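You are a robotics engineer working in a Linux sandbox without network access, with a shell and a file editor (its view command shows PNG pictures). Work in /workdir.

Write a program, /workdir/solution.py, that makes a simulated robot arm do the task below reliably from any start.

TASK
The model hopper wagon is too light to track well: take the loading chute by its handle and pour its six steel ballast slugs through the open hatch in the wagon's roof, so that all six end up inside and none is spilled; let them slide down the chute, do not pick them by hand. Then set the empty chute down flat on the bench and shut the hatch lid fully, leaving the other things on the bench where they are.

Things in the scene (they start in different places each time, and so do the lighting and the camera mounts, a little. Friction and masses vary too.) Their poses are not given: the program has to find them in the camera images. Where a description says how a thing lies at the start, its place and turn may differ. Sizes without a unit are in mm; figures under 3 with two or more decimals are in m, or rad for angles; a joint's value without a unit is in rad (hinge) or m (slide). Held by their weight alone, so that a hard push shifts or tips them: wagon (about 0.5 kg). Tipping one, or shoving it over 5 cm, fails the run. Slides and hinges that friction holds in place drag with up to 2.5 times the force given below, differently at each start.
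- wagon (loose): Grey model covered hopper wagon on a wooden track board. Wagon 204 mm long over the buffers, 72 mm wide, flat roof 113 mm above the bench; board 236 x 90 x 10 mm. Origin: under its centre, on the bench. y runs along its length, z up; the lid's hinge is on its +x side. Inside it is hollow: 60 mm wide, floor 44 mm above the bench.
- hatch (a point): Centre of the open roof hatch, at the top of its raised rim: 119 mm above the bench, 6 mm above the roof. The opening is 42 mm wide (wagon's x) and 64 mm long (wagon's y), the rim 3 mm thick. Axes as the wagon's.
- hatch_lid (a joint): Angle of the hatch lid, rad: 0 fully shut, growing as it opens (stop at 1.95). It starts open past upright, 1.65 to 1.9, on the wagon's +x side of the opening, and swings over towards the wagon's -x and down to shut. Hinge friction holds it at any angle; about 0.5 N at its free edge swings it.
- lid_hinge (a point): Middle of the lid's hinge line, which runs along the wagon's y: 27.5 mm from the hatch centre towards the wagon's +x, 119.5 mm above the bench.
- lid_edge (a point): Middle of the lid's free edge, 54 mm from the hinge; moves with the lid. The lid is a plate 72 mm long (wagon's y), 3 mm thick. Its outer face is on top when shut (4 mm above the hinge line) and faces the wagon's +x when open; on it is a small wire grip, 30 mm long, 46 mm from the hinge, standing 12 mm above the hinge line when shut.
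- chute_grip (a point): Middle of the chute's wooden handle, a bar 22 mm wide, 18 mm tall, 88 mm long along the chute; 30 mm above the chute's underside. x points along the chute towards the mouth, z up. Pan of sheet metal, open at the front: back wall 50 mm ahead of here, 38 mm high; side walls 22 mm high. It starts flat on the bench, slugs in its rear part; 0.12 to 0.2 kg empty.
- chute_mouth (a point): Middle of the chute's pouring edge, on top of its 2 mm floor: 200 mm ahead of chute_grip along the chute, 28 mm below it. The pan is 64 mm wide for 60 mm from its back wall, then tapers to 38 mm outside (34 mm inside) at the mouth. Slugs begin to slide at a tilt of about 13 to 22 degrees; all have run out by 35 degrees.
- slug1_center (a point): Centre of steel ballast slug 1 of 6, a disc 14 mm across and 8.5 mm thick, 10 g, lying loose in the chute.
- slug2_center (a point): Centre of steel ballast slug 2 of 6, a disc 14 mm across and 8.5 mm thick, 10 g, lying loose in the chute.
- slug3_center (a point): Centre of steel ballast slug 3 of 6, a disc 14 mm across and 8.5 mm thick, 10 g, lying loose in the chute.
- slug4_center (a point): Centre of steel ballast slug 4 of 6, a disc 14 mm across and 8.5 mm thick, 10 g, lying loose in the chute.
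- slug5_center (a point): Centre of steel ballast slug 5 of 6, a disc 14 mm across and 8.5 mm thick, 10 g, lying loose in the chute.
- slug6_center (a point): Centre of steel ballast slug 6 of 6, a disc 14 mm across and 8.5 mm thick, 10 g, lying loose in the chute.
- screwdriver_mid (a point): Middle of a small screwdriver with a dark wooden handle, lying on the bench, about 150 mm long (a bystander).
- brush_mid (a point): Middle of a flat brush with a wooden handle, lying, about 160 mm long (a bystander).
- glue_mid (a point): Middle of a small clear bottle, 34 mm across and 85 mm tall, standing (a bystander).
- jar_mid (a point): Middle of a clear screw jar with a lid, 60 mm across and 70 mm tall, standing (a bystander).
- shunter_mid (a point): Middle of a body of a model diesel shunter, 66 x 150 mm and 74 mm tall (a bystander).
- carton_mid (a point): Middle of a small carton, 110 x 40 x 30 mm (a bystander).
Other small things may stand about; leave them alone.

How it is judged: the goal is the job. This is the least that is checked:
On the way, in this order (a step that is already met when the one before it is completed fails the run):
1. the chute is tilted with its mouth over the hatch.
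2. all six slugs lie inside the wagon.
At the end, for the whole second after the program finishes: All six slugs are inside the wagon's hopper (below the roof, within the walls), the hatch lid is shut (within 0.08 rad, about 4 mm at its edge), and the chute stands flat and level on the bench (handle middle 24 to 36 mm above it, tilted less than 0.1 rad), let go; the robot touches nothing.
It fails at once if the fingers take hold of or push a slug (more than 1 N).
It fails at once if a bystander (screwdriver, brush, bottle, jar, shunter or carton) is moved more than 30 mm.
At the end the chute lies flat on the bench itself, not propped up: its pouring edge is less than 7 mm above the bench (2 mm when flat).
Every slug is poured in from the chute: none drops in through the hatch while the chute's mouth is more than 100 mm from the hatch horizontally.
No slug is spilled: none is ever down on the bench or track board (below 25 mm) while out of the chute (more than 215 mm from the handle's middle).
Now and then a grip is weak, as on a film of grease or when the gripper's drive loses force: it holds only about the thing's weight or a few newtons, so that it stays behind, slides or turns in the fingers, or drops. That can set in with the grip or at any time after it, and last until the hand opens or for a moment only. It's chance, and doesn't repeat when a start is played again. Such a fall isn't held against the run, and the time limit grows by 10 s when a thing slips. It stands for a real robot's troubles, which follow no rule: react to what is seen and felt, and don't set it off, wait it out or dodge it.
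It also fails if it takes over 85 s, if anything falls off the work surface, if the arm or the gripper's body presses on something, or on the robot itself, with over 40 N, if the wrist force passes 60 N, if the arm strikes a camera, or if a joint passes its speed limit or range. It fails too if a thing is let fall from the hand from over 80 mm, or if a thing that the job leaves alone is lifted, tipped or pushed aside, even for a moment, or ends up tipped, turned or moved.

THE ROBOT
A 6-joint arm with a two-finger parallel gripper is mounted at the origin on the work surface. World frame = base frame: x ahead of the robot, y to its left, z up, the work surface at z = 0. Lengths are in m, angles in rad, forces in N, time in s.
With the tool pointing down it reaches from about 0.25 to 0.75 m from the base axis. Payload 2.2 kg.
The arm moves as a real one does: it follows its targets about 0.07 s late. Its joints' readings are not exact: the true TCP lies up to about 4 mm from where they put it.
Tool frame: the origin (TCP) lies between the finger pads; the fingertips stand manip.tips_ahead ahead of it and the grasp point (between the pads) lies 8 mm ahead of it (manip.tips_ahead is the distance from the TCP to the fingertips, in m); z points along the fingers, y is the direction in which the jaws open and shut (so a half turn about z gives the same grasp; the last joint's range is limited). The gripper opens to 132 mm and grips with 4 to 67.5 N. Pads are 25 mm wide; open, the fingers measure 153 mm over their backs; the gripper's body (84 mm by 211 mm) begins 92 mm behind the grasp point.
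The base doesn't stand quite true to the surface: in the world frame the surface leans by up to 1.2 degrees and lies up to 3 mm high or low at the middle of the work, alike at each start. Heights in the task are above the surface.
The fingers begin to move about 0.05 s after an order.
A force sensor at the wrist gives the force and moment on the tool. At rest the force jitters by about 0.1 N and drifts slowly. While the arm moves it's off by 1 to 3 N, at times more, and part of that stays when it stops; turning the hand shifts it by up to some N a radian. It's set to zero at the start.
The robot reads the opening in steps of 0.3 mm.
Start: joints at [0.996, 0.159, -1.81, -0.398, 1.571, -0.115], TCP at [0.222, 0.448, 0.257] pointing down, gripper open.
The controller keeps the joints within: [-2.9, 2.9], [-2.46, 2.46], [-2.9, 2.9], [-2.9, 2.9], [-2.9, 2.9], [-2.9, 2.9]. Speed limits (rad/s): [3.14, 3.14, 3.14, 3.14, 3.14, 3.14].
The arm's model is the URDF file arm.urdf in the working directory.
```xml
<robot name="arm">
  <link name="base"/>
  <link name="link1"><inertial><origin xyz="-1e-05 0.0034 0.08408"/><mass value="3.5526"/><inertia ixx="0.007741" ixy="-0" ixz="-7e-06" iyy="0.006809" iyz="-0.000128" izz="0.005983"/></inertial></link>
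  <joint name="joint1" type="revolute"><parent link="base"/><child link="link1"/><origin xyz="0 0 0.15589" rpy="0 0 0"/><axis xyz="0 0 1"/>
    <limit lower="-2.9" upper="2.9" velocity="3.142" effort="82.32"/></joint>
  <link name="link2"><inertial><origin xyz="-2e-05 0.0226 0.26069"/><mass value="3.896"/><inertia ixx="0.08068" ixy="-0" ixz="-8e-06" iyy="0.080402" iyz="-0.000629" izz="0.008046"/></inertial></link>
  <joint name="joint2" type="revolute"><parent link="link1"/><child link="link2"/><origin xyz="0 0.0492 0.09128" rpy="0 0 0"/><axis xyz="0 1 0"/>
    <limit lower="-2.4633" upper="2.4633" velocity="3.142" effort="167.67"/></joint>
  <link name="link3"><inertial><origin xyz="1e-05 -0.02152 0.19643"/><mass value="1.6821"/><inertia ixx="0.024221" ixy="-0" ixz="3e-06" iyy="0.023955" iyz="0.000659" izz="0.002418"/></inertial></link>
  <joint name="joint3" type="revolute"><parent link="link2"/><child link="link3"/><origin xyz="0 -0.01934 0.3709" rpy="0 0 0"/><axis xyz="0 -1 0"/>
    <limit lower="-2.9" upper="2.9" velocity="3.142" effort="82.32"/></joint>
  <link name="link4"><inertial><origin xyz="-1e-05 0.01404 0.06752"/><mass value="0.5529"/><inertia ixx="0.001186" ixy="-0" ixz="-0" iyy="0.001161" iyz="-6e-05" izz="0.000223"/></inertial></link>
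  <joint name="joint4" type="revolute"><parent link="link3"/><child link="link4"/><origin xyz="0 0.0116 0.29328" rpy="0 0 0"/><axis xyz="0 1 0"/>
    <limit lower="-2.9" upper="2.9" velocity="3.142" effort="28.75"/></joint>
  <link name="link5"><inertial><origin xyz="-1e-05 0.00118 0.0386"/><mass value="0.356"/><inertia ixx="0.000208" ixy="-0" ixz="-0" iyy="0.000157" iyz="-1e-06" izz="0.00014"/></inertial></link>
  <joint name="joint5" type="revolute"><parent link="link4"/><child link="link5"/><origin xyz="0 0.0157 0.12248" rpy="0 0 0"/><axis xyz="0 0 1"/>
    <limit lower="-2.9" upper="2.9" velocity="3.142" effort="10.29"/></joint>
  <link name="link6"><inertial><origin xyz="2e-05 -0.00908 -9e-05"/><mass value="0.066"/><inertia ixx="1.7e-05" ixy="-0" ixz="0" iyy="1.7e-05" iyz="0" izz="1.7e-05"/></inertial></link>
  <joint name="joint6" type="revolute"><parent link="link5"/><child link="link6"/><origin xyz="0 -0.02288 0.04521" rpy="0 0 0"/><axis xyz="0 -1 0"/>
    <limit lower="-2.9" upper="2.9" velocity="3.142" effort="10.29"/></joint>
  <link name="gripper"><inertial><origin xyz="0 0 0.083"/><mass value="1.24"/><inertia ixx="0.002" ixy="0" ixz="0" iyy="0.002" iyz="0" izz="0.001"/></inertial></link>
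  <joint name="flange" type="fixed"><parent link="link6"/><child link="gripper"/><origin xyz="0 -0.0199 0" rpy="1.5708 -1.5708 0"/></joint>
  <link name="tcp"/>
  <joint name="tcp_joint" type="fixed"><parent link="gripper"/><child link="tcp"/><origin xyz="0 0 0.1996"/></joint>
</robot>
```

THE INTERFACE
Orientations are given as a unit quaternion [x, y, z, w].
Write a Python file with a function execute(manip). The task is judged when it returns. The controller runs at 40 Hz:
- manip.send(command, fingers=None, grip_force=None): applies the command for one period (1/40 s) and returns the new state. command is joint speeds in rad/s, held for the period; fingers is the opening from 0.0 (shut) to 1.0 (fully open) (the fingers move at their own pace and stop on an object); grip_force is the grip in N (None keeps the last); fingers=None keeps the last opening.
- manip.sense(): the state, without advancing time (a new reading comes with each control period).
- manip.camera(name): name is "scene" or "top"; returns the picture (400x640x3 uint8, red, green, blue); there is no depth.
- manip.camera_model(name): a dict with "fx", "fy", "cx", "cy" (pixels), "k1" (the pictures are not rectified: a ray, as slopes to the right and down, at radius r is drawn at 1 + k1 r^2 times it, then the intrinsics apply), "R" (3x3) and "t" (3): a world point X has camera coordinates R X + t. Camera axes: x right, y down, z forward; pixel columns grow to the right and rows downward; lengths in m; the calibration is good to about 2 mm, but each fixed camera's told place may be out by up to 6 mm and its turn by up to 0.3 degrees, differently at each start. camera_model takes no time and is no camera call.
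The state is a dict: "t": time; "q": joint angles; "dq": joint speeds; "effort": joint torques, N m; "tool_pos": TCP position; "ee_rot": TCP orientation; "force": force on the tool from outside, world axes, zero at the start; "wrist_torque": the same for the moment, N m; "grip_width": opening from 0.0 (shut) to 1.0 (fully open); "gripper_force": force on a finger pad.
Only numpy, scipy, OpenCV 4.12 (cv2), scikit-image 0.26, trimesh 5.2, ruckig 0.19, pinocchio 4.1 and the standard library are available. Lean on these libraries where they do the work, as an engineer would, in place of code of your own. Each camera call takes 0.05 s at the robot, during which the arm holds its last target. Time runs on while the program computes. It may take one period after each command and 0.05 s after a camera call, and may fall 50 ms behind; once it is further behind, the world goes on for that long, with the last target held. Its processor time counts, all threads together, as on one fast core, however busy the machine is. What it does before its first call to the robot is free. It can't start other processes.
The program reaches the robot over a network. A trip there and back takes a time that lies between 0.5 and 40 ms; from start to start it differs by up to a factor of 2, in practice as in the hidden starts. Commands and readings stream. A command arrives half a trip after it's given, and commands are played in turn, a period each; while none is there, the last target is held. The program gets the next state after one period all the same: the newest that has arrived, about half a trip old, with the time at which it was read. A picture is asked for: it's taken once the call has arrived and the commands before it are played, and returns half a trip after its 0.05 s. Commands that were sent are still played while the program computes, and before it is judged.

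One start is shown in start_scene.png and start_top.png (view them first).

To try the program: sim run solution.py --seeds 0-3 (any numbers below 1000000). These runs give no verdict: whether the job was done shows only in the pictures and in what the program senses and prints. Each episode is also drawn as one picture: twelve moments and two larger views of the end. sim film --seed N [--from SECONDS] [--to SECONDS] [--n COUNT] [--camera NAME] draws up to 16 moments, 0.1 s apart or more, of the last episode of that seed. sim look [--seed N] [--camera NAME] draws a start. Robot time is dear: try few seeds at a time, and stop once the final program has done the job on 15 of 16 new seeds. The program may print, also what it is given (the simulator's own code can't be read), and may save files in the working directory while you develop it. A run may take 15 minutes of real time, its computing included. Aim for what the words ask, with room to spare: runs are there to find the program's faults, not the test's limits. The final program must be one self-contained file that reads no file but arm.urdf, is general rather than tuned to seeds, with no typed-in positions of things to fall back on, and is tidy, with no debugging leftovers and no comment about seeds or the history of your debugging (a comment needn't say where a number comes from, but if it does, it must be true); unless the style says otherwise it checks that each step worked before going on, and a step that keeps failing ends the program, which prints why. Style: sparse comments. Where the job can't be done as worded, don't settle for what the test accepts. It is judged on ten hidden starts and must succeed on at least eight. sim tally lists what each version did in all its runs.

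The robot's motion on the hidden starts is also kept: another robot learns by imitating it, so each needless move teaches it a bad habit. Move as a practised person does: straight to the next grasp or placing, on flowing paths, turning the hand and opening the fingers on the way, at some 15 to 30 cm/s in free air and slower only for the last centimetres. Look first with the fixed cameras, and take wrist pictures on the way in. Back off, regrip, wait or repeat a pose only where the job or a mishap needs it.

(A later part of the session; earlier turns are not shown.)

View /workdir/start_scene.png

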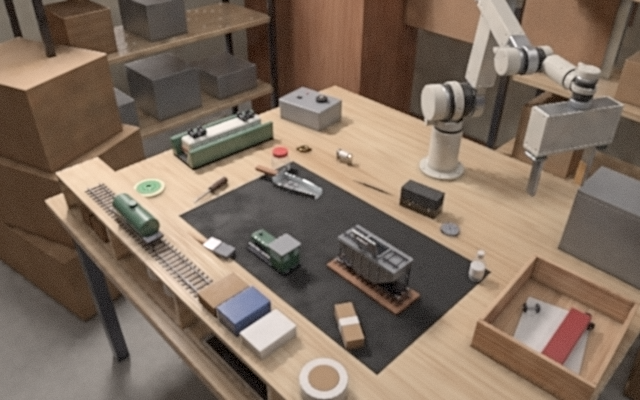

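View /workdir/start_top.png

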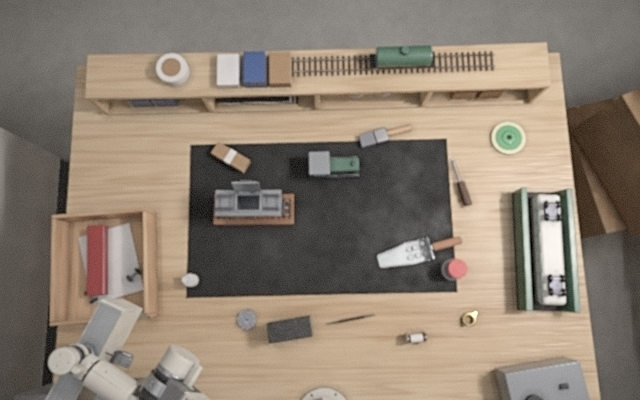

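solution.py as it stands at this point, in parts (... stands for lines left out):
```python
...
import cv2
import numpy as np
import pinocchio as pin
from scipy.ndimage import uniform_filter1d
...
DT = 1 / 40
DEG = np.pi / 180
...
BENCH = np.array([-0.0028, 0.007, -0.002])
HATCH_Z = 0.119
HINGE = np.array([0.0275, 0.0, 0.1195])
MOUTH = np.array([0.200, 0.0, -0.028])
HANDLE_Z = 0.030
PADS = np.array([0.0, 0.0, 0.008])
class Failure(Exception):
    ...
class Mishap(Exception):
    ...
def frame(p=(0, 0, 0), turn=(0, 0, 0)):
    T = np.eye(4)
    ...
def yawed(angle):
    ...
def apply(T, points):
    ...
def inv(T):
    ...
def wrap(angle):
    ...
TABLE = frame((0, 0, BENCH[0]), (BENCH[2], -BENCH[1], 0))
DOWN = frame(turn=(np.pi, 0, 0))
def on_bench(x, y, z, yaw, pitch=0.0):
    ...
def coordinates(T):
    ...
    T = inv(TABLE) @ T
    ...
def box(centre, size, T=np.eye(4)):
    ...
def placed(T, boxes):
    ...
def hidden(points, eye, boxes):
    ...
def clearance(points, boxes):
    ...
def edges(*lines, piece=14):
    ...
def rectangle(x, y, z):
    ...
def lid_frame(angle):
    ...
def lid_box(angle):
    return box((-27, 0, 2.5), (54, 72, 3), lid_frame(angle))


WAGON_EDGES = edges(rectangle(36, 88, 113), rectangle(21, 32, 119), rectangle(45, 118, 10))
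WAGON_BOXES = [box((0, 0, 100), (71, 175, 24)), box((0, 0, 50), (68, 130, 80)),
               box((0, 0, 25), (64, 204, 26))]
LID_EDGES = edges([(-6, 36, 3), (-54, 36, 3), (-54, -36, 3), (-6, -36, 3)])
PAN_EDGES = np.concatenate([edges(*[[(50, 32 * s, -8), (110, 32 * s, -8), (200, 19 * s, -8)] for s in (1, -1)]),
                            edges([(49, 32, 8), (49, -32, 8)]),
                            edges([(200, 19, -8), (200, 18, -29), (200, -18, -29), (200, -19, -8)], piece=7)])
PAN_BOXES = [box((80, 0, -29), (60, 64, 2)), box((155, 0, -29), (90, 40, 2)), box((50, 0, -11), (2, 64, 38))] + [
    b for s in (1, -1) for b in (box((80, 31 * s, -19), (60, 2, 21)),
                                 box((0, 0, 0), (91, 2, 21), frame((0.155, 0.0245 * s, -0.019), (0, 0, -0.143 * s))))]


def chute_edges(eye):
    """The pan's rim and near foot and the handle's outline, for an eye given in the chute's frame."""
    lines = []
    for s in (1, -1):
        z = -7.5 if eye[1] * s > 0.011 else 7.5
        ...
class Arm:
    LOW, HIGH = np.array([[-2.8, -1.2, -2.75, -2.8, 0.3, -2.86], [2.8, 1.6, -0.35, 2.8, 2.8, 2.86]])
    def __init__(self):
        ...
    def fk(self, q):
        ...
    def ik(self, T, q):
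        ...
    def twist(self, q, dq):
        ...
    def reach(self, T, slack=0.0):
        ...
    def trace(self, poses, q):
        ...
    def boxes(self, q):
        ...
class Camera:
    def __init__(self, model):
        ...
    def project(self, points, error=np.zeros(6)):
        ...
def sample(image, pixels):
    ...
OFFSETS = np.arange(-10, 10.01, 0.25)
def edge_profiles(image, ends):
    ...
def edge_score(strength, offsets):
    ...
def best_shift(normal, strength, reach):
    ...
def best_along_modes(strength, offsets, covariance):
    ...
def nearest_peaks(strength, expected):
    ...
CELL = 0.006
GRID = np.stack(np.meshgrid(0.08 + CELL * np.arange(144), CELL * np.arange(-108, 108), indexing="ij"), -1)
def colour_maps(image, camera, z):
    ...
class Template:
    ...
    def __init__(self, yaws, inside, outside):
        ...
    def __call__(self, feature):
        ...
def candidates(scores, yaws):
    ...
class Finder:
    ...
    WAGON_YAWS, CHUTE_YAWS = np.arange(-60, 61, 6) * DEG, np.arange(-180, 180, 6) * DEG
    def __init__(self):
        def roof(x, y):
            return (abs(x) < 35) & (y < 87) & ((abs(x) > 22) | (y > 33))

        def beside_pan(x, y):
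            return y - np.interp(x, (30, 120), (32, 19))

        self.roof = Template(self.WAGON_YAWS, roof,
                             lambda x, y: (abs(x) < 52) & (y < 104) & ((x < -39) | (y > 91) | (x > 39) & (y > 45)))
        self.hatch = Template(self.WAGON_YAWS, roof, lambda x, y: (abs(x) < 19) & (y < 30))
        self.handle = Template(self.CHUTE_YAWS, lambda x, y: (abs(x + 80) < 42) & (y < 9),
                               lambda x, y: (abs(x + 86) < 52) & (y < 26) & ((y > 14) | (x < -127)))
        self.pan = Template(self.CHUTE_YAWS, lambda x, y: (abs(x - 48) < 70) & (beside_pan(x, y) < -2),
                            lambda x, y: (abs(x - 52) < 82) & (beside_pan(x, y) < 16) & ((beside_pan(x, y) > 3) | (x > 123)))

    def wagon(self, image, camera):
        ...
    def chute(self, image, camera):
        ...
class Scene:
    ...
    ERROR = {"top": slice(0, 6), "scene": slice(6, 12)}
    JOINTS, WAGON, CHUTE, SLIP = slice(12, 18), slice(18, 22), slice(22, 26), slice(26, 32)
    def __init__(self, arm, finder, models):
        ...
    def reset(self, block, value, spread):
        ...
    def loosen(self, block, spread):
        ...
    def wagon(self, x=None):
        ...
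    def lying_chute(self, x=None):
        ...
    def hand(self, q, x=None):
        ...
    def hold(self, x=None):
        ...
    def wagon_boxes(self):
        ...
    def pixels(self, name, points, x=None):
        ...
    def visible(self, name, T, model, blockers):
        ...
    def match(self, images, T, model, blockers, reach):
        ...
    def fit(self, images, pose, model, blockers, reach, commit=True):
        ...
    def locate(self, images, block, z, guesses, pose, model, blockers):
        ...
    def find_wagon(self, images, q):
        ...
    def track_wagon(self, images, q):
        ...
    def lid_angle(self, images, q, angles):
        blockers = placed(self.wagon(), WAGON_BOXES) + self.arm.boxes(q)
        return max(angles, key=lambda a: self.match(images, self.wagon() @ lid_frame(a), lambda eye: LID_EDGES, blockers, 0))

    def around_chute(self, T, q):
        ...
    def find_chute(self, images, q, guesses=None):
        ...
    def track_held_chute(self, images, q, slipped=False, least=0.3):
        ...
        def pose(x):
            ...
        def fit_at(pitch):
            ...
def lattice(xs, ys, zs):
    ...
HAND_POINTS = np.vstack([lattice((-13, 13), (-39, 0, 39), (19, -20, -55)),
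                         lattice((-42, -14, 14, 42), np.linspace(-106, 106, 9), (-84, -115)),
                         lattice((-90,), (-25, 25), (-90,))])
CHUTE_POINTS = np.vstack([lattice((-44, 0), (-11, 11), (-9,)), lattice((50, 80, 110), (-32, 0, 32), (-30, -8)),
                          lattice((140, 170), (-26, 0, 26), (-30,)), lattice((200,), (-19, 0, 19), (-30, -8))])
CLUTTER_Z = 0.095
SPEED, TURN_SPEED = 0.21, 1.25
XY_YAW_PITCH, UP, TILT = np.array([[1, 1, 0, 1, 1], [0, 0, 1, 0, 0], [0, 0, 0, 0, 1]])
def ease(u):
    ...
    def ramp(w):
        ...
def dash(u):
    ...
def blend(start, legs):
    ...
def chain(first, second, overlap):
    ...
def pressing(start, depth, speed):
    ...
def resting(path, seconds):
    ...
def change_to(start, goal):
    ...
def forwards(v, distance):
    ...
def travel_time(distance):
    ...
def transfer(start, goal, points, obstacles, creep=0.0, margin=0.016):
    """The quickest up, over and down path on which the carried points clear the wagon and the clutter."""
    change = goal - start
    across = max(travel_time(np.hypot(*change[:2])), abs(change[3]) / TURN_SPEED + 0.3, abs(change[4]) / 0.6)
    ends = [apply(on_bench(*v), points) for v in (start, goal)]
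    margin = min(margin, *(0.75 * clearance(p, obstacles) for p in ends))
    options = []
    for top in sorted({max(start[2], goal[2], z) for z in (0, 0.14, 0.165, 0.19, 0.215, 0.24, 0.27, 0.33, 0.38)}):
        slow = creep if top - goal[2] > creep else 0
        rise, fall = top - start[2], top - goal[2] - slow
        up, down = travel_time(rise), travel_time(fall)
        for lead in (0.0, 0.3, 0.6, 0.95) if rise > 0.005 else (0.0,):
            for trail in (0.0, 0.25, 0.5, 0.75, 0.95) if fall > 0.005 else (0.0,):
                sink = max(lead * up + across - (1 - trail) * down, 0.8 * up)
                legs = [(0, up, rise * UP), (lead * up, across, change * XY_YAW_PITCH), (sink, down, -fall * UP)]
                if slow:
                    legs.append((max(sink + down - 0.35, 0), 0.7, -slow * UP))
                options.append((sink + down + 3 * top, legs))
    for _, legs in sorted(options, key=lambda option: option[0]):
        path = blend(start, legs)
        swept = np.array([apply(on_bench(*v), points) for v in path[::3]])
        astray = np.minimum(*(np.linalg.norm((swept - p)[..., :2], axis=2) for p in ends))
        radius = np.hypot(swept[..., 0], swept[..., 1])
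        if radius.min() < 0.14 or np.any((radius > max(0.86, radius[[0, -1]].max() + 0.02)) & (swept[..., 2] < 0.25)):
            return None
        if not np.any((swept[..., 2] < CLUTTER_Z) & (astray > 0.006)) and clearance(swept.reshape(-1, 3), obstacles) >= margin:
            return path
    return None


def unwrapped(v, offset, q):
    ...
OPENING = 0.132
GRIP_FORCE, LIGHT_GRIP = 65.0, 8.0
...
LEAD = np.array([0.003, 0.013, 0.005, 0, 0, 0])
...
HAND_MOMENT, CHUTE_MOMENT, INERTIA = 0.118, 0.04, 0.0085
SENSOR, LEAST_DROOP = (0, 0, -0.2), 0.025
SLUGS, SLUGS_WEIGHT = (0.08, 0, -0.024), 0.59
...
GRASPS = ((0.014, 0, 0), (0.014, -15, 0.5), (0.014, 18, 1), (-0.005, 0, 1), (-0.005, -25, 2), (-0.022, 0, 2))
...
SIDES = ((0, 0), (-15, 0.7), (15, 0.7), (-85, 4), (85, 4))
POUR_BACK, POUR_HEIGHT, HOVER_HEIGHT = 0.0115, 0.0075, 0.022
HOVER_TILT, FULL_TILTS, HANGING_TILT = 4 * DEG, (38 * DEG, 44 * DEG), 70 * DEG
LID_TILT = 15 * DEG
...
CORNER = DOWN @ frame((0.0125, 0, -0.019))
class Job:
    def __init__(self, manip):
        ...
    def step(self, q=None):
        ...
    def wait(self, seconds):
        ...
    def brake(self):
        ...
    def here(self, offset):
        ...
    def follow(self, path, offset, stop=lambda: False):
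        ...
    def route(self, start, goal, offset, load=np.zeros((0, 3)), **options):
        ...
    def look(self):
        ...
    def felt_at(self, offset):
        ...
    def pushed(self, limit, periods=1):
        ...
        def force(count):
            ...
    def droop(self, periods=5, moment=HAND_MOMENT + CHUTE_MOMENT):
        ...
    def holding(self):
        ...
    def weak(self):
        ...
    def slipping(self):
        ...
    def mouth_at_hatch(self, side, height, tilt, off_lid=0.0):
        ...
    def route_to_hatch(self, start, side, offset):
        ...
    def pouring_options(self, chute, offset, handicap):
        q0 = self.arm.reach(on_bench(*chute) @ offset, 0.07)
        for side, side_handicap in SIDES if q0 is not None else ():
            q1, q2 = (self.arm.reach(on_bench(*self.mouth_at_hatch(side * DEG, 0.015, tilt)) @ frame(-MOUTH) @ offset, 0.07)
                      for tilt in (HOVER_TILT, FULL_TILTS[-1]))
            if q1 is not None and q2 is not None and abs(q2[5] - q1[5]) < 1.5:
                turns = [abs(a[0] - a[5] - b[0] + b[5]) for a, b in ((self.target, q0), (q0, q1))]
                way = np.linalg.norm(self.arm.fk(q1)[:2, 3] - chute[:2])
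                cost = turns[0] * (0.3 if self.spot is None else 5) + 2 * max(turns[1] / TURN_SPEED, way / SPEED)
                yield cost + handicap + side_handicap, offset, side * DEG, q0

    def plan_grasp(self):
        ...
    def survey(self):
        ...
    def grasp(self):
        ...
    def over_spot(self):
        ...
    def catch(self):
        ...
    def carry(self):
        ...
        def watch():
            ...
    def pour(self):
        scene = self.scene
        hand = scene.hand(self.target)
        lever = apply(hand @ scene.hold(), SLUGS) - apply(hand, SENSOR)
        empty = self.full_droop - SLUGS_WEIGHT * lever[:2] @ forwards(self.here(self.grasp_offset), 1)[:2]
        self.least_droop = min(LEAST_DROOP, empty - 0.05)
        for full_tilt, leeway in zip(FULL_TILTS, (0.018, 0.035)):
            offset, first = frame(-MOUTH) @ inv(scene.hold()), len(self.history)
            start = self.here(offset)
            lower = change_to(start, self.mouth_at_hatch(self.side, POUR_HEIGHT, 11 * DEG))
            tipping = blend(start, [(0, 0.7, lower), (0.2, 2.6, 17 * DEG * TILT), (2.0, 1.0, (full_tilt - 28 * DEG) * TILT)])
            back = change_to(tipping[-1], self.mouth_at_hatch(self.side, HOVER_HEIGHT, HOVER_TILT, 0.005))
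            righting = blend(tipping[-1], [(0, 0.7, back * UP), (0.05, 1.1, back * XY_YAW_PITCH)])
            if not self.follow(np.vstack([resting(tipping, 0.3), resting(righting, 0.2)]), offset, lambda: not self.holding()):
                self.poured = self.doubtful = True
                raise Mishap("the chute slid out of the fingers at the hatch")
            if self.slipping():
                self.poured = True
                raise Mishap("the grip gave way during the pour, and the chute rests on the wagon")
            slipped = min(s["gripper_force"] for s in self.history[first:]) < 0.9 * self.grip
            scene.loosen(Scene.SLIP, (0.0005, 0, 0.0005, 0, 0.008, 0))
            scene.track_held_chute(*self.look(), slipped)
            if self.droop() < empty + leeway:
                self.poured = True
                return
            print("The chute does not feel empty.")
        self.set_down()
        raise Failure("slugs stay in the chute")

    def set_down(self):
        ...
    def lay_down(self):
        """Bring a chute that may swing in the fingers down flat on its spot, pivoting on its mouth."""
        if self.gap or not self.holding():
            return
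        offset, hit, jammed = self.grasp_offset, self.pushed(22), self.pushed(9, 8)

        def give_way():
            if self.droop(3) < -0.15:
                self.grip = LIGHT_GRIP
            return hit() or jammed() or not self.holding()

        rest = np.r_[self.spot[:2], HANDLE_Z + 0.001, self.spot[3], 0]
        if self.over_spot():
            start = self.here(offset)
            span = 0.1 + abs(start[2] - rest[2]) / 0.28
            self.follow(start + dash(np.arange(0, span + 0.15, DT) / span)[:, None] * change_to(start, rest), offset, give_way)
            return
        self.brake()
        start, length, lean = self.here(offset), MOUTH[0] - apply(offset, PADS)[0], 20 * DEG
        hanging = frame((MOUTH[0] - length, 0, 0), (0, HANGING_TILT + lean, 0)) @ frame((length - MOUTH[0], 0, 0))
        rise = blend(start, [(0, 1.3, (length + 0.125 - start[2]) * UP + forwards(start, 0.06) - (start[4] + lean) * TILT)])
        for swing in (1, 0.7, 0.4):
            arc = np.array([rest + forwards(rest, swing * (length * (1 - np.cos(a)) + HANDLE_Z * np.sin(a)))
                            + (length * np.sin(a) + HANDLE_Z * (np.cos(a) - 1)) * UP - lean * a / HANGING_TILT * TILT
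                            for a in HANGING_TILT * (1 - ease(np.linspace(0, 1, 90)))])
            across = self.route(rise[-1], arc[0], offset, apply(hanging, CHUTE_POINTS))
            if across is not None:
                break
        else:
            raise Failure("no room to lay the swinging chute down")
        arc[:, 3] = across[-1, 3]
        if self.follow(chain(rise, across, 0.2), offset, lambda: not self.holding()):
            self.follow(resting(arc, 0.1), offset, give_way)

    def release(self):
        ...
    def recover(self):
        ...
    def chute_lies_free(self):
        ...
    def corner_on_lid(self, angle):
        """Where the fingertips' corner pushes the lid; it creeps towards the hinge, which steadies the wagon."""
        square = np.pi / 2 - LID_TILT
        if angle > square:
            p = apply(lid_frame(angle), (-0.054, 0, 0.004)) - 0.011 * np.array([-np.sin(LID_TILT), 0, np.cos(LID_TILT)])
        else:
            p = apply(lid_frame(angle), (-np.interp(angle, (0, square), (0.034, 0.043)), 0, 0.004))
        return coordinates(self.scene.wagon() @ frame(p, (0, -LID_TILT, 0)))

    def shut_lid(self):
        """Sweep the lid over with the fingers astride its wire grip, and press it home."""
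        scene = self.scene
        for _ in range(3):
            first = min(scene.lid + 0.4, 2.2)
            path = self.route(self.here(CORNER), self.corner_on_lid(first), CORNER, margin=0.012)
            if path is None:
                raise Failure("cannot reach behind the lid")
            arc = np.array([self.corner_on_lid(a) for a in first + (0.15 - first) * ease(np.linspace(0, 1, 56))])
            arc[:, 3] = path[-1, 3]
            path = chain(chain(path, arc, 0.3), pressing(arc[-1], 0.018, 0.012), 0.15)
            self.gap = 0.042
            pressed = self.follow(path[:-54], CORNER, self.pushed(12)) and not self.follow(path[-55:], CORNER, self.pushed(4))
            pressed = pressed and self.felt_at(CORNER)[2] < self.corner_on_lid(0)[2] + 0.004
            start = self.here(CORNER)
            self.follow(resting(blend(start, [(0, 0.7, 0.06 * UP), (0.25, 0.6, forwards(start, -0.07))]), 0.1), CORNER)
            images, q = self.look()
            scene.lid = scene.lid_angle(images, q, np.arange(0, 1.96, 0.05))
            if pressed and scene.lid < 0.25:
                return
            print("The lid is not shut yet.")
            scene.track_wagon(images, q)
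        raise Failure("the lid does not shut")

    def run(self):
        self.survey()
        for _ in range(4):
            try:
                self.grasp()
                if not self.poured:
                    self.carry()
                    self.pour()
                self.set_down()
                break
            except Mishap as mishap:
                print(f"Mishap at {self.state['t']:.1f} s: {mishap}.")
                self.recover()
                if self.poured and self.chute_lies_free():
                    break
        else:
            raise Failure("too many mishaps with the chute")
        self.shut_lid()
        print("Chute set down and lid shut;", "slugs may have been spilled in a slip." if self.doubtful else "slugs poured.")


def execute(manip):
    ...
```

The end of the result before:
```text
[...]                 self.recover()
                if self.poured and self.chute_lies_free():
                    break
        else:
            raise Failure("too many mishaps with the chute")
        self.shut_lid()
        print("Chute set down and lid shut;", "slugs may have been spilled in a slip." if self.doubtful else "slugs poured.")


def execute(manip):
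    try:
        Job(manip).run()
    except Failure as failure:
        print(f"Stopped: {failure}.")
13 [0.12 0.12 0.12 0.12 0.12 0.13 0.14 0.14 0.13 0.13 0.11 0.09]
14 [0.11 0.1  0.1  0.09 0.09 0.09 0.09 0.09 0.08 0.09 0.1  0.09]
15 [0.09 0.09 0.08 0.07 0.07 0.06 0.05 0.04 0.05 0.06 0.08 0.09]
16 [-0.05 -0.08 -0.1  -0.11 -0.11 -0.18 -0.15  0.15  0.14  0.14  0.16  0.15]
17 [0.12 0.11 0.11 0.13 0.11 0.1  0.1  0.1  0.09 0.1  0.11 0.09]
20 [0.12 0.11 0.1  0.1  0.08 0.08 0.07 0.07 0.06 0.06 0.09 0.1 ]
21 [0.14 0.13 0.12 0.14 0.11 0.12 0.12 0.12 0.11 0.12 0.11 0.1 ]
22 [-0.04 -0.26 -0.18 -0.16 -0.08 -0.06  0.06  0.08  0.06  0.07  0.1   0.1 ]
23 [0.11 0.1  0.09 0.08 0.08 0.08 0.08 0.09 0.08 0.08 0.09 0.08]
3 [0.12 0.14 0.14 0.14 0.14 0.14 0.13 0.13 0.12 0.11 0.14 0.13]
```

```bash
cd /workdir; python - <<'E'
s=open('solution.py').read()
def r(a,b):
    global s
    assert a in s,a
    s=s.replace(a,b)
r('''        if radius.min() < 0.14 or np.any((radius > max(0.86, radius[[0, -1]].max() + 0.02)) & (swept[..., 2] < 0.25)):
            return None
        if not np.any((swept[..., 2] < CLUTTER_Z) & (astray > 0.006)) and clearance(swept.reshape(-1, 3), obstacles) >= margin:
''','''        outside = radius > max(0.86, radius[[0, -1]].max() + 0.02)
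        if radius.min() < 0.14 or np.any(outside & (swept[..., 2] < 0.25)):
            return None
        low = np.any((swept[..., 2] < CLUTTER_Z) & (astray > 0.006))
        if not low and clearance(swept.reshape(-1, 3), obstacles) >= margin:
''')
r('''            q1, q2 = (self.arm.reach(on_bench(*self.mouth_at_hatch(side * DEG, 0.015, tilt)) @ frame(-MOUTH) @ offset, 0.07)
                      for tilt in (HOVER_TILT, FULL_TILTS[-1]))
''','''            mouths = [on_bench(*self.mouth_at_hatch(side * DEG, 0.015, tilt)) for tilt in (HOVER_TILT, FULL_TILTS[-1])]
            q1, q2 = (self.arm.reach(mouth @ frame(-MOUTH) @ offset, 0.07) for mouth in mouths)
''')
r('''            tipping = blend(start, [(0, 0.7, lower), (0.2, 2.6, 17 * DEG * TILT), (2.0, 1.0, (full_tilt - 28 * DEG) * TILT)])
''','''            tipping = blend(start, [(0, 0.7, lower), (0.2, 2.6, 17 * DEG * TILT),
                                    (2.0, 1.0, (full_tilt - 28 * DEG) * TILT)])
''')
r('''            if not self.follow(np.vstack([resting(tipping, 0.3), resting(righting, 0.2)]), offset, lambda: not self.holding()):
''','''            path = np.vstack([resting(tipping, 0.3), resting(righting, 0.2)])
            if not self.follow(path, offset, lambda: not self.holding()):
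''')
r('''            self.follow(start + dash(np.arange(0, span + 0.15, DT) / span)[:, None] * change_to(start, rest), offset, give_way)
''','''            share = dash(np.arange(0, span + 0.15, DT) / span)
            self.follow(start + share[:, None] * change_to(start, rest), offset, give_way)
''')
r('''        rise = blend(start, [(0, 1.3, (length + 0.125 - start[2]) * UP + forwards(start, 0.06) - (start[4] + lean) * TILT)])
''','''        up = (length + 0.125 - start[2]) * UP + forwards(start, 0.06) - (start[4] + lean) * TILT
        rise = blend(start, [(0, 1.3, up)])
''')
r('''            p = apply(lid_frame(angle), (-0.054, 0, 0.004)) - 0.011 * np.array([-np.sin(LID_TILT), 0, np.cos(LID_TILT)])
''','''            p = apply(lid_frame(angle), (-0.054, 0, 0.004)) + 0.011 * np.r_[np.sin(LID_TILT), 0, -np.cos(LID_TILT)]
''')
r('''            pressed = self.follow(path[:-54], CORNER, self.pushed(12)) and not self.follow(path[-55:], CORNER, self.pushed(4))
            pressed = pressed and self.felt_at(CORNER)[2] < self.corner_on_lid(0)[2] + 0.004
            start = self.here(CORNER)
            self.follow(resting(blend(start, [(0, 0.7, 0.06 * UP), (0.25, 0.6, forwards(start, -0.07))]), 0.1), CORNER)
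''','''            pressed = (self.follow(path[:-54], CORNER, self.pushed(12))
                       and not self.follow(path[-55:], CORNER, self.pushed(4))
                       and self.felt_at(CORNER)[2] < self.corner_on_lid(0)[2] + 0.004)
            start = self.here(CORNER)
            away = blend(start, [(0, 0.7, 0.06 * UP), (0.25, 0.6, forwards(start, -0.07))])
            self.follow(resting(away, 0.1), CORNER)
''')
r('''        print("Chute set down and lid shut;", "slugs may have been spilled in a slip." if self.doubtful else "slugs poured.")
''','''        slugs = "slugs may have been spilled in a slip" if self.doubtful else "slugs poured"
        print(f"Chute set down and lid shut; {slugs}.")
''')
r('''        return max(angles, key=lambda a: self.match(images, self.wagon() @ lid_frame(a), lambda eye: LID_EDGES, blockers, 0))
''','''        scores = [self.match(images, self.wagon() @ lid_frame(a), lambda eye: LID_EDGES, blockers, 0) for a in angles]
        return angles[np.argmax(scores)]
''')
r('''PAN_BOXES = [box((80, 0, -29), (60, 64, 2)), box((155, 0, -29), (90, 40, 2)), box((50, 0, -11), (2, 64, 38))] + [
    b for s in (1, -1) for b in (box((80, 31 * s, -19), (60, 2, 21)),
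                                 box((0, 0, 0), (91, 2, 21), frame((0.155, 0.0245 * s, -0.019), (0, 0, -0.143 * s))))]
''','''PAN_BOXES = [box((80, 0, -29), (60, 64, 2)), box((155, 0, -29), (90, 40, 2)), box((50, 0, -11), (2, 64, 38)),
             *[box((80, 31 * s, -19), (60, 2, 21)) for s in (1, -1)],
             *[box((0, 0, 0), (91, 2, 21), frame((0.155, 0.0245 * s, -0.019), (0, 0, -0.143 * s))) for s in (1, -1)]]
''')
r('''        self.roof = Template(self.WAGON_YAWS, roof,
                             lambda x, y: (abs(x) < 52) & (y < 104) & ((x < -39) | (y > 91) | (x > 39) & (y > 45)))
''','''        def around_roof(x, y):
            return (abs(x) < 52) & (y < 104) & ((x < -39) | (y > 91) | (x > 39) & (y > 45))

        def around_pan(x, y):
            return (abs(x - 52) < 82) & (beside_pan(x, y) < 16) & ((beside_pan(x, y) > 3) | (x > 123))

        self.roof = Template(self.WAGON_YAWS, roof, around_roof)
''')
r('''(beside_pan(x, y) < -2),
                            lambda x, y: (abs(x - 52) < 82) & (beside_pan(x, y) < 16) & ((beside_pan(x, y) > 3) | (x > 123)))''','''(beside_pan(x, y) < -2), around_pan)''')
open('solution.py','w').write(s)
E
awk 'length>120{print FILENAME": "FNR": "length}' solution.py; sed -n '1,/^# -* paths/p' solution.py; export OMP_NUM_THREADS=1; for i in 6 7 8; do python dev/plan.py $i 120 & done; python dev/plan.py 4 80 lay; wait
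```

```text
"""Pour the ballast slugs from the chute into the hopper wagon, set the chute down, shut the lid."""
import cv2
import numpy as np
import pinocchio as pin
from scipy.ndimage import uniform_filter1d

cv2.setNumThreads(1)
DT = 1 / 40
DEG = np.pi / 180

# The bench in the base frame: z = a + b x + c y.
BENCH = np.array([-0.0028, 0.007, -0.002])

HATCH_Z = 0.119
HINGE = np.array([0.0275, 0.0, 0.1195])
MOUTH = np.array([0.200, 0.0, -0.028])
HANDLE_Z = 0.030
PADS = np.array([0.0, 0.0, 0.008])


class Failure(Exception):
    """Ends the program."""


class Mishap(Exception):
    """Calls for putting the chute down and taking it again."""


# ---------------------------------------------------------------- geometry

def frame(p=(0, 0, 0), turn=(0, 0, 0)):
    T = np.eye(4)
    T[:3, :3] = pin.exp3(np.array(turn, float))
    T[:3, 3] = p
    return T


def yawed(angle):
    return frame(turn=(0, 0, angle))


def apply(T, points):
    return np.asarray(points) @ T[:3, :3].T + T[:3, 3]


def inv(T):
    return np.linalg.inv(T)


def wrap(angle):
    return (angle + np.pi) % (2 * np.pi) - np.pi


# World pose of the bench frame, whose plane z = 0 is the bench.
TABLE = frame((0, 0, BENCH[0]), (BENCH[2], -BENCH[1], 0))
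DOWN = frame(turn=(np.pi, 0, 0))


def on_bench(x, y, z, yaw, pitch=0.0):
    cy, sy, cp, sp = np.cos(yaw), np.sin(yaw), np.cos(pitch), np.sin(pitch)
    return TABLE @ np.array([[cy * cp, -sy, cy * sp, x], [sy * cp, cy, sy * sp, y], [-sp, 0, cp, z], [0, 0, 0, 1]])


def coordinates(T):
    """The inverse of on_bench, dropping any roll."""
    T = inv(TABLE) @ T
    return np.r_[T[:3, 3], np.arctan2(-T[0, 1], T[1, 1]), np.arctan2(-T[2, 0], T[2, 2])]


def box(centre, size, T=np.eye(4)):
    return T @ frame(np.array(centre) / 1000), np.array(size) / 2000


def placed(T, boxes):
    return [(T @ B, half) for B, half in boxes]


def hidden(points, eye, boxes):
    out = np.zeros(len(points), bool)
    for B, half in boxes:
        Bi = inv(B)
        p = apply(Bi, points)
        d = apply(Bi, eye) - p
        d /= np.linalg.norm(d, axis=1, keepdims=True)
        a, b = (-half - p) / (d + 1e-12), (half - p) / (d + 1e-12)
        out |= np.maximum(np.minimum(a, b).max(1), 0.004) < np.maximum(a, b).min(1)
    return out


def clearance(points, boxes):
    return min(np.linalg.norm(np.maximum(abs(apply(inv(B), points)) - half, 0), axis=1).min()
               for B, half in boxes)


def edges(*lines, piece=14):
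    """Polylines in mm, cut into short segments in m."""
    out = []
    for line in lines:
        for a, b in zip(np.array(line[:-1], float), np.array(line[1:], float)):
            length = np.linalg.norm(b - a)
            cuts = np.linspace(1.5 / length, 1 - 1.5 / length, max(1, round(length / piece)) + 1)
            out += [(a + u * (b - a), a + v * (b - a)) for u, v in zip(cuts, cuts[1:])]
    return np.array(out) / 1000


def rectangle(x, y, z):
    return [(x, y, z), (-x, y, z), (-x, -y, z), (x, -y, z), (x, y, z)]


def lid_frame(angle):
    return frame(HINGE, (0, angle, 0))


def lid_box(angle):
    return box((-27, 0, 2.5), (54, 72, 3), lid_frame(angle))


WAGON_EDGES = edges(rectangle(36, 88, 113), rectangle(21, 32, 119), rectangle(45, 118, 10))
WAGON_BOXES = [box((0, 0, 100), (71, 175, 24)), box((0, 0, 50), (68, 130, 80)),
               box((0, 0, 25), (64, 204, 26))]
LID_EDGES = edges([(-6, 36, 3), (-54, 36, 3), (-54, -36, 3), (-6, -36, 3)])
PAN_EDGES = np.concatenate([edges(*[[(50, 32 * s, -8), (110, 32 * s, -8), (200, 19 * s, -8)] for s in (1, -1)]),
                            edges([(49, 32, 8), (49, -32, 8)]),
                            edges([(200, 19, -8), (200, 18, -29), (200, -18, -29), (200, -19, -8)], piece=7)])
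PAN_BOXES = [box((80, 0, -29), (60, 64, 2)), box((155, 0, -29), (90, 40, 2)), box((50, 0, -11), (2, 64, 38)),
             *[box((80, 31 * s, -19), (60, 2, 21)) for s in (1, -1)],
             *[box((0, 0, 0), (91, 2, 21), frame((0.155, 0.0245 * s, -0.019), (0, 0, -0.143 * s))) for s in (1, -1)]]


def chute_edges(eye):
    """The pan's rim and near foot and the handle's outline, for an eye given in the chute's frame."""
    lines = []
    for s in (1, -1):
        z = -7.5 if eye[1] * s > 0.011 else 7.5
        lines.append([(-42, 10.5 * s, z), (42, 10.5 * s, z)])
        if eye[1] * s > 0.4 * np.linalg.norm(eye):
            lines.append([(50, 32 * s, -30), (110, 32 * s, -30), (200, 19 * s, -30)])
    z = -8 if eye[0] < -0.044 else 8
    lines.append([(-44, -10, z), (-44, 10, z)])
    return np.concatenate([PAN_EDGES, edges(*lines)])


# ---------------------------------------------------------------- the arm's model

class Arm:
    LOW, HIGH = np.array([[-2.8, -1.2, -2.75, -2.8, 0.3, -2.86], [2.8, 1.6, -0.35, 2.8, 2.8, 2.86]])

    def __init__(self):
        self.model = pin.buildModelFromUrdf("arm.urdf")
        self.data = self.model.createData()
        self.tcp = self.model.getFrameId("tcp")

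    def fk(self, q):
        pin.forwardKinematics(self.model, self.data, q)
        return pin.updateFramePlacement(self.model, self.data, self.tcp).homogeneous

    def ik(self, T, q):
        for _ in range(30):
            now = self.fk(q)
            error = np.r_[T[:3, 3] - now[:3, 3], pin.log3(T[:3, :3] @ now[:3, :3].T)]
            if abs(error).max() < 2e-5:
                return q
            J = pin.computeFrameJacobian(self.model, self.data, q, self.tcp, pin.LOCAL_WORLD_ALIGNED)
            step = np.linalg.solve(J.T @ J + 1e-6 * np.eye(6), J.T @ error)
            q = q + step * min(1, 0.4 / abs(step).max())
        return None

    def twist(self, q, dq):
        J = pin.computeFrameJacobian(self.model, self.data, np.array(q), self.tcp, pin.LOCAL_WORLD_ALIGNED)
        return (J @ dq).reshape(2, 3)

    def reach(self, T, slack=0.0):
        """Elbow-up joints for a hand pose, or None if it is not comfortably in reach."""
        base = np.arctan2(T[1, 3], T[0, 3]) - 0.12
        q = self.ik(T, np.array([base, 0.4, -1.7, -0.5, np.pi / 2, base - np.arctan2(T[0, 1], -T[1, 1])]))
        if q is None or np.hypot(T[0, 3], T[1, 3]) < 0.235 + 0.25 * slack:
            return None
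        q[5] = wrap(q[5])
        return q if np.all((q > self.LOW + slack) & (q < self.HIGH - slack)) else None

    def trace(self, poses, q):
        """Joints along a series of hand poses, or None if it leaves the reach."""
        out = []
        for T in poses:
            q = self.ik(T, q)
            if q is None or abs(q).max() > 2.88:
                return None
            out.append(q)
        return np.array(out)

    def boxes(self, q):
        """Generous hulls of the links and the hand, for telling what they hide."""
        T = self.fk(q)
        links = [self.data.oMi[i].homogeneous for i in range(1, 7)]
        return [box((0, 20, 185), (110, 130, 480), links[1]), box((0, -10, 145), (95, 110, 380), links[2]),
                box((0, 10, 85), (80, 90, 240), links[3]), box((0, 0, -215), (75, 75, 100), T),
                box((0, 0, -130), (92, 219, 100), T), box((-65, 0, -125), (55, 55, 75), T),
                box((0, 0, -33), (32, 60, 108), T)]


# ---------------------------------------------------------------- seeing

class Camera:
    def __init__(self, model):
        self.m = model
        self.T = np.eye(4)
        self.T[:3, :3], self.T[:3, 3] = model["R"], model["t"]
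        self.eye = inv(self.T)[:3, 3]

    def project(self, points, error=np.zeros(6)):
        m = self.m
        c = apply(frame(error[:3], error[3:]) @ self.T, points)
        ray = c[..., :2] / c[..., 2:]
        ray = ray * (1 + m["k1"] * (ray ** 2).sum(-1, keepdims=True))
        return ray * (m["fx"], m["fy"]) + (m["cx"], m["cy"])


def sample(image, pixels):
    flat = pixels.reshape(len(pixels), -1, 2).astype(np.float32)
    out = cv2.remap(image, flat, None, cv2.INTER_LINEAR, borderMode=cv2.BORDER_REPLICATE)
    return out.reshape(pixels.shape[:-1] + image.shape[2:])


OFFSETS = np.arange(-10, 10.01, 0.25)


def edge_profiles(image, ends):
    """Colour gradient across each projected segment, at OFFSETS pixels from it."""
    along = ends[:, 1] - ends[:, 0]
    normal = along[:, ::-1] * (1, -1) / np.linalg.norm(along, axis=1, keepdims=True)
    at = ends[:, None, 0] + np.linspace(0.1, 0.9, 4)[:, None] * along[:, None]
    steps = np.arange(-10.5, 10.51, 0.25)
    colour = sample(image, at[:, :, None] + steps[:, None] * normal[:, None, None]).mean(1)
    # Blur is symmetric in linear light, so edges are located there and scaled back to grey levels.
    linear = (colour / 255) ** 2.2
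    slope = 2.2 / 255 * (linear[:, 22:-22].mean((1, 2)) + 0.005) ** (1.2 / 2.2)
    gradient = uniform_filter1d(linear[:, 4:] - linear[:, :-4], 3, axis=1)
    return normal, np.linalg.norm(gradient, axis=2) / slope[:, None]


def edge_score(strength, offsets):
    """Summed, saturating edge strength for each row of offsets."""
    index = np.clip(np.rint((offsets - OFFSETS[0]) * 4), 0, len(OFFSETS) - 1).astype(int)
    return (strength / (strength + 25))[np.arange(len(strength)), index].sum(1)


def best_shift(normal, strength, reach):
    grid = np.arange(-reach, reach + 0.01, 0.5)
    shifts = np.stack(np.meshgrid(grid, grid), -1).reshape(-1, 2)
    score = edge_score(strength, shifts @ normal.T) / len(normal)
    best = np.argmax(score - 0.04 * (shifts ** 2).sum(1) / max(reach, 1) ** 2)
    return shifts[best], score[best]


def best_along_modes(strength, offsets, covariance):
    """Search the likeliest ways in which the model may be out, one by one."""
    variances, modes = np.linalg.eigh(covariance)
    for variance, mode in zip(variances[:-9:-1], modes.T[:-9:-1]):
        steps = np.linspace(-4, 4, 65) / abs(mode).max()
        unlikely = 0.1 * (offsets @ mode + steps) ** 2 / max(variance, 1e-9)
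        offsets = offsets + mode * steps[np.argmax(edge_score(strength, offsets + steps[:, None] * mode) - unlikely)]
    return offsets


def nearest_peaks(strength, expected):
    peak = np.zeros_like(strength, bool)
    peak[:, 1:-1] = (strength[:, 1:-1] >= strength[:, :-2]) & (strength[:, 1:-1] > strength[:, 2:])
    merit = peak * strength / (strength + 25) * np.exp(-0.5 * ((OFFSETS - expected[:, None]) / 1.3) ** 2)
    rows, k = np.arange(len(merit)), np.clip(merit.argmax(1), 1, len(OFFSETS) - 2)
    a, b, c = strength[rows, k - 1], strength[rows, k], strength[rows, k + 1]
    found = OFFSETS[k] + 0.125 * np.clip((a - c) / np.minimum(a - 2 * b + c, -1e-6), -1, 1)
    return found, (merit[rows, k] > 0.02) * b ** 2 / (b ** 2 + 18 ** 2)


CELL = 0.006
GRID = np.stack(np.meshgrid(0.08 + CELL * np.arange(144), CELL * np.arange(-108, 108), indexing="ij"), -1)


def colour_maps(image, camera, z):
    """How red-brown and how light grey the plane z above the bench looks, against the mat and the bench."""
    points = apply(TABLE, np.dstack([GRID, np.full(GRID.shape[:2], z)]))
    rgb = sample(cv2.GaussianBlur(image, (0, 0), 0.8), camera.project(points))
    light = rgb.mean(2)
    dark, bright = light < np.percentile(light, 15), light > np.median(light)
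    mat = np.median(light[dark])
    rgb = rgb * mat / np.median(rgb[dark], 0)
    red, warm = (rgb[..., 0] - rgb[..., 1]) / (light + 10), (rgb[..., 0] - rgb[..., 2]) / (light + 10)
    lit = np.clip((light / mat - 1.1) / 0.6, 0, 1)
    wood = np.clip((red - np.median(red[bright]) - 0.015) / 0.07, 0, 1) * lit
    grey = np.clip(2 - warm / np.median(warm[bright]) / 0.35, 0, 1) * np.clip((red + 0.12) / 0.06, 0, 1) * lit
    return wood, grey


class Template:
    """Mean of a map within a shape less its mean within a second one, for every cell and turn."""

    def __init__(self, yaws, inside, outside):
        u, v = np.meshgrid(*[np.fft.fftfreq(n, 1 / n) * CELL * 1000 for n in GRID.shape[:2]], indexing="ij")
        self.spectra = []
        for yaw in yaws:
            x, y = u * np.cos(yaw) + v * np.sin(yaw), abs(v * np.cos(yaw) - u * np.sin(yaw))
            a, b = inside(x, y), outside(x, y)
            self.spectra.append(cv2.dft((a / a.sum() - b / b.sum()).astype(np.float32)))

    def __call__(self, feature):
        spectrum = cv2.dft(feature.astype(np.float32))
        return np.maximum([cv2.idft(cv2.mulSpectrums(spectrum, s, 0, conjB=True), flags=cv2.DFT_SCALE)
                           for s in self.spectra], 0)


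def candidates(scores, yaws):
    """The best few well separated matches, as (x, y, yaw)."""
    best, floor, out = scores.max(0), 0.4 * scores.max(), []
    while len(out) < 3 and best.max() > floor:
        i, j = np.unravel_index(best.argmax(), best.shape)
        out.append((*GRID[i, j], yaws[scores[:, i, j].argmax()]))
        best[np.linalg.norm(GRID - GRID[i, j], axis=2) < 0.04] = 0
    return out


class Finder:
    """Coarse search of the top picture."""
    WAGON_YAWS, CHUTE_YAWS = np.arange(-60, 61, 6) * DEG, np.arange(-180, 180, 6) * DEG

    def __init__(self):
        def roof(x, y):
            return (abs(x) < 35) & (y < 87) & ((abs(x) > 22) | (y > 33))

        def beside_pan(x, y):
            return y - np.interp(x, (30, 120), (32, 19))

        def around_roof(x, y):
            return (abs(x) < 52) & (y < 104) & ((x < -39) | (y > 91) | (x > 39) & (y > 45))

        def around_pan(x, y):
            return (abs(x - 52) < 82) & (beside_pan(x, y) < 16) & ((beside_pan(x, y) > 3) | (x > 123))

        self.roof = Template(self.WAGON_YAWS, roof, around_roof)
        self.hatch = Template(self.WAGON_YAWS, roof, lambda x, y: (abs(x) < 19) & (y < 30))
        self.handle = Template(self.CHUTE_YAWS, lambda x, y: (abs(x + 80) < 42) & (y < 9),
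                               lambda x, y: (abs(x + 86) < 52) & (y < 26) & ((y > 14) | (x < -127)))
        self.pan = Template(self.CHUTE_YAWS, lambda x, y: (abs(x - 48) < 70) & (beside_pan(x, y) < -2), around_pan)

    def wagon(self, image, camera):
        grey = colour_maps(image, camera, 0.115)[1]
        return candidates(self.roof(grey) * (self.hatch(grey) + 0.3), self.WAGON_YAWS)

    def chute(self, image, camera):
        wood, grey = colour_maps(image, camera, 0.026)
        found = candidates((self.handle(wood) + 0.05) * self.pan(grey), self.CHUTE_YAWS)
        return [(x - 0.08 * np.cos(yaw), y - 0.08 * np.sin(yaw), yaw) for x, y, yaw in found]


class Scene:
    """Kalman estimate of the things' poses along with the errors of the cameras and the joints."""
    ERROR = {"top": slice(0, 6), "scene": slice(6, 12)}
    JOINTS, WAGON, CHUTE, SLIP = slice(12, 18), slice(18, 22), slice(22, 26), slice(26, 32)

    def __init__(self, arm, finder, models):
        self.arm, self.finder = arm, finder
        self.cameras = {name: Camera(model) for name, model in models.items()}
        self.x = np.zeros(32)
        self.P = np.diag(np.r_[([0.0035] * 3 + [0.003] * 3) * 2, [0.002] * 6, [0.0] * 14] ** 2)
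        self.lid = 1.78
        self.q_grasp = None

    def reset(self, block, value, spread):
        self.x[block] = value
        self.P[block, :] = self.P[:, block] = 0
        self.P[block, block] = np.diag(np.square(spread))

    def loosen(self, block, spread):
        self.P[block, block] += np.diag(np.square(spread))

    def wagon(self, x=None):
        return on_bench(*(self.x if x is None else x)[self.WAGON])

    def lying_chute(self, x=None):
        return on_bench(*(self.x if x is None else x)[self.CHUTE])

    def hand(self, q, x=None):
        return self.arm.fk(q + (self.x if x is None else x)[self.JOINTS])

    def hold(self, x=None):
        """The chute's pose in the hand: as it lay, centred and squared by the jaws, plus any slip."""
        x = self.x if x is None else x
        T = inv(self.hand(self.q_grasp, x)) @ self.lying_chute(x)
        T = (frame((T[0, 3], 0, T[2, 3]), (0, np.arctan2(-T[0, 2], -T[2, 2]), 0))
             @ DOWN @ yawed(0 if T[0, 0] > 0 else np.pi))
        pivot = apply(inv(T), PADS)
        return T @ frame(pivot + x[self.SLIP][:3], x[self.SLIP][3:]) @ frame(-pivot)

    def wagon_boxes(self):
        return placed(self.wagon(), WAGON_BOXES + [lid_box(self.lid)])

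    def pixels(self, name, points, x=None):
        return self.cameras[name].project(points, (self.x if x is None else x)[self.ERROR[name]])

    def visible(self, name, T, model, blockers):
        eye = self.cameras[name].eye
        segments = model(apply(inv(T), eye))
        ends = apply(T, segments)
        pixels = self.pixels(name, ends)
        keep = ~hidden(ends.reshape(-1, 3), eye, blockers).reshape(-1, 2).any(1)
        keep &= np.linalg.norm(pixels[:, 1] - pixels[:, 0], axis=1) > 1.5
        return segments[keep & (abs(pixels - (320, 200)) < (312, 192)).all((1, 2))]

    def match(self, images, T, model, blockers, reach):
        """Mean edge strength along a model posed at T, over the pictures."""
        total = count = 0
        for name, image in images.items():
            segments = self.visible(name, T, model, blockers)
            if len(segments) > 3:
                profiles = edge_profiles(image, self.pixels(name, apply(T, segments)))
                total += best_shift(*profiles, reach)[1] * len(segments)
                count += len(segments)
        return total / (count + 4)

    def fit(self, images, pose, model, blockers, reach, commit=True):
        """Update on the edges of a model at pose(x); returns the share of them that was found."""
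        rows = []
        T, nudges = pose(self.x), self.x + 1e-5 * np.eye(len(self.x))
        nudged = [pose(x) for x in nudges]
        for name, image in images.items():
            segments = self.visible(name, T, model, blockers)
            if len(segments) < 4:
                continue
            normal, strength = edge_profiles(image, self.pixels(name, apply(T, segments)))
            middles = segments.mean(1)
            base = self.pixels(name, apply(T, middles))
            H = np.array([((self.pixels(name, apply(Tn, middles), x) - base) * normal).sum(1)
                          for x, Tn in zip(nudges, nudged)]).T / 1e-5
            rows.append((H, strength, normal @ best_shift(normal, strength, reach)[0]))
        if not rows:
            return 0.0
        H, strength, expected = (np.concatenate(part) for part in zip(*rows))
        for scale in (2.0, 1.2, 0.9, 0.7, 0.6):
            if scale > 0.8:
                expected = best_along_modes(strength, expected, H @ self.P @ H.T)
            found, weight = nearest_peaks(strength, expected)
            weight = weight / (1 + ((found - expected) / scale) ** 2) / 0.7 ** 2
            P = np.linalg.solve(np.eye(len(self.x)) + self.P @ (H.T * weight) @ H, self.P)
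            step = P @ H.T @ (weight * found)
            expected = H @ step
        self.x = self.x + step
        if commit:
            self.P = (P + P.T) / 2
        return np.sum((abs(found - expected) < 1) & (weight > 0.3)) / (len(found) + 4)

    def locate(self, images, block, z, guesses, pose, model, blockers):
        """Fit a model from each guess and keep the best fit; returns the share of its edges found."""
        start, fits = (self.x, self.P), []
        for x, y, yaw in guesses:
            self.x, self.P = start[0].copy(), start[1].copy()
            self.reset(block, (x, y, z, yaw), (0.02, 0.02, 0.001, 0.1))
            self.fit({"top": images["top"]}, pose, model, blockers(), 3, commit=False)
            fits.append((self.fit(images, pose, model, blockers(), 7), self.x, self.P))
        share, self.x, self.P = max(fits, key=lambda fit: fit[0], default=(0.0, *start))
        return share

    def find_wagon(self, images, q):
        share = self.locate(images, self.WAGON, 0, self.finder.wagon(images["top"], self.cameras["top"]), self.wagon,
                            lambda eye: WAGON_EDGES, lambda: self.wagon_boxes() + self.arm.boxes(q))
        self.lid = self.lid_angle(images, q, np.arange(1.65, 1.91, 0.05))
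        return share

    def track_wagon(self, images, q):
        self.loosen(self.WAGON, (0.002, 0.002, 0, 0.015))
        self.fit(images, self.wagon, lambda eye: WAGON_EDGES, self.wagon_boxes() + self.arm.boxes(q), 3)

    def lid_angle(self, images, q, angles):
        blockers = placed(self.wagon(), WAGON_BOXES) + self.arm.boxes(q)
        scores = [self.match(images, self.wagon() @ lid_frame(a), lambda eye: LID_EDGES, blockers, 0) for a in angles]
        return angles[np.argmax(scores)]

    def around_chute(self, T, q):
        return placed(T, PAN_BOXES) + self.wagon_boxes() + self.arm.boxes(q)

    def find_chute(self, images, q, guesses=None):
        guesses = guesses or self.finder.chute(images["top"], self.cameras["top"])
        return self.locate(images, self.CHUTE, HANDLE_Z, guesses, self.lying_chute, chute_edges,
                           lambda: self.around_chute(self.lying_chute(), q))

    def track_held_chute(self, images, q, slipped=False, least=0.3):
        """False, with the estimate unchanged, if less than that share of its edges is found."""
        def pose(x):
            return self.hand(q, x) @ self.hold(x)

        def fit_at(pitch):
            T = pose(np.r_[self.x[:-2], pitch, self.x[-1]])
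            return self.match(images, T, chute_edges, self.around_chute(T, q), 1.5)

        before = self.x.copy(), self.P.copy()
        if slipped:
            pitch = max(np.arange(-4, 60, 2) * DEG, key=fit_at)
            self.reset(self.SLIP, (0, 0, 0, 0, pitch, 0), (0.003, 0.0005, 0.002, 0.005, 0.04, 0.004))
        for last in (False, True):
            share = self.fit(images, pose, chute_edges, self.around_chute(pose(self.x), q), 1.5 if last else 7, last)
        if share < least:
            self.x, self.P = before
        return share >= least


# ---------------------------------------------------------------- paths
Traceback (most recent call last):
  File "/workdir/dev/plan.py", line 24, in <module>
    for f in (j.grasp,j.carry,j.pour,j.set_down if len(sys.argv)<4 else j.lay_down,j.shut_lid): f()
                                                                                                ~^^
  File "/workdir/solution.py", line 786, in grasp
    scene.track_held_chute(images, q, least=0.62)
    ~~~~~~~~~~~~~~~~~~~~~~^^^^^^^^^^^^^^^^^^^^^^^
TypeError: <lambda>() got an unexpected keyword argument 'least'
Traceback (most recent call last):
  File "/workdir/dev/plan.py", line 24, in <module>
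    for f in (j.grasp,j.carry,j.pour,j.set_down if len(sys.argv)<4 else j.lay_down,j.shut_lid): f()
                                                                                                ~^^
  File "/workdir/solution.py", line 786, in grasp
    scene.track_held_chute(images, q, least=0.62)
    ~~~~~~~~~~~~~~~~~~~~~~^^^^^^^^^^^^^^^^^^^^^^^
TypeError: <lambda>() got an unexpected keyword argument 'least'
Traceback (most recent call last):
  File "/workdir/dev/plan.py", line 24, in <module>
    for f in (j.grasp,j.carry,j.pour,j.set_down if len(sys.argv)<4 else j.lay_down,j.shut_lid): f()
                                                                                                ~^^
  File "/workdir/solution.py", line 786, in grasp
    scene.track_held_chute(images, q, least=0.62)
    ~~~~~~~~~~~~~~~~~~~~~~^^^^^^^^^^^^^^^^^^^^^^^
TypeError: <lambda>() got an unexpected keyword argument 'least'
Traceback (most recent call last):
  File "/workdir/dev/plan.py", line 24, in <module>
    for f in (j.grasp,j.carry,j.pour,j.set_down if len(sys.argv)<4 else j.lay_down,j.shut_lid): f()
                                                                                                ~^^
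  File "/workdir/solution.py", line 786, in grasp
    scene.track_held_chute(images, q, least=0.62)
    ~~~~~~~~~~~~~~~~~~~~~~^^^^^^^^^^^^^^^^^^^^^^^
TypeError: <lambda>() got an unexpected keyword argument 'least'
```

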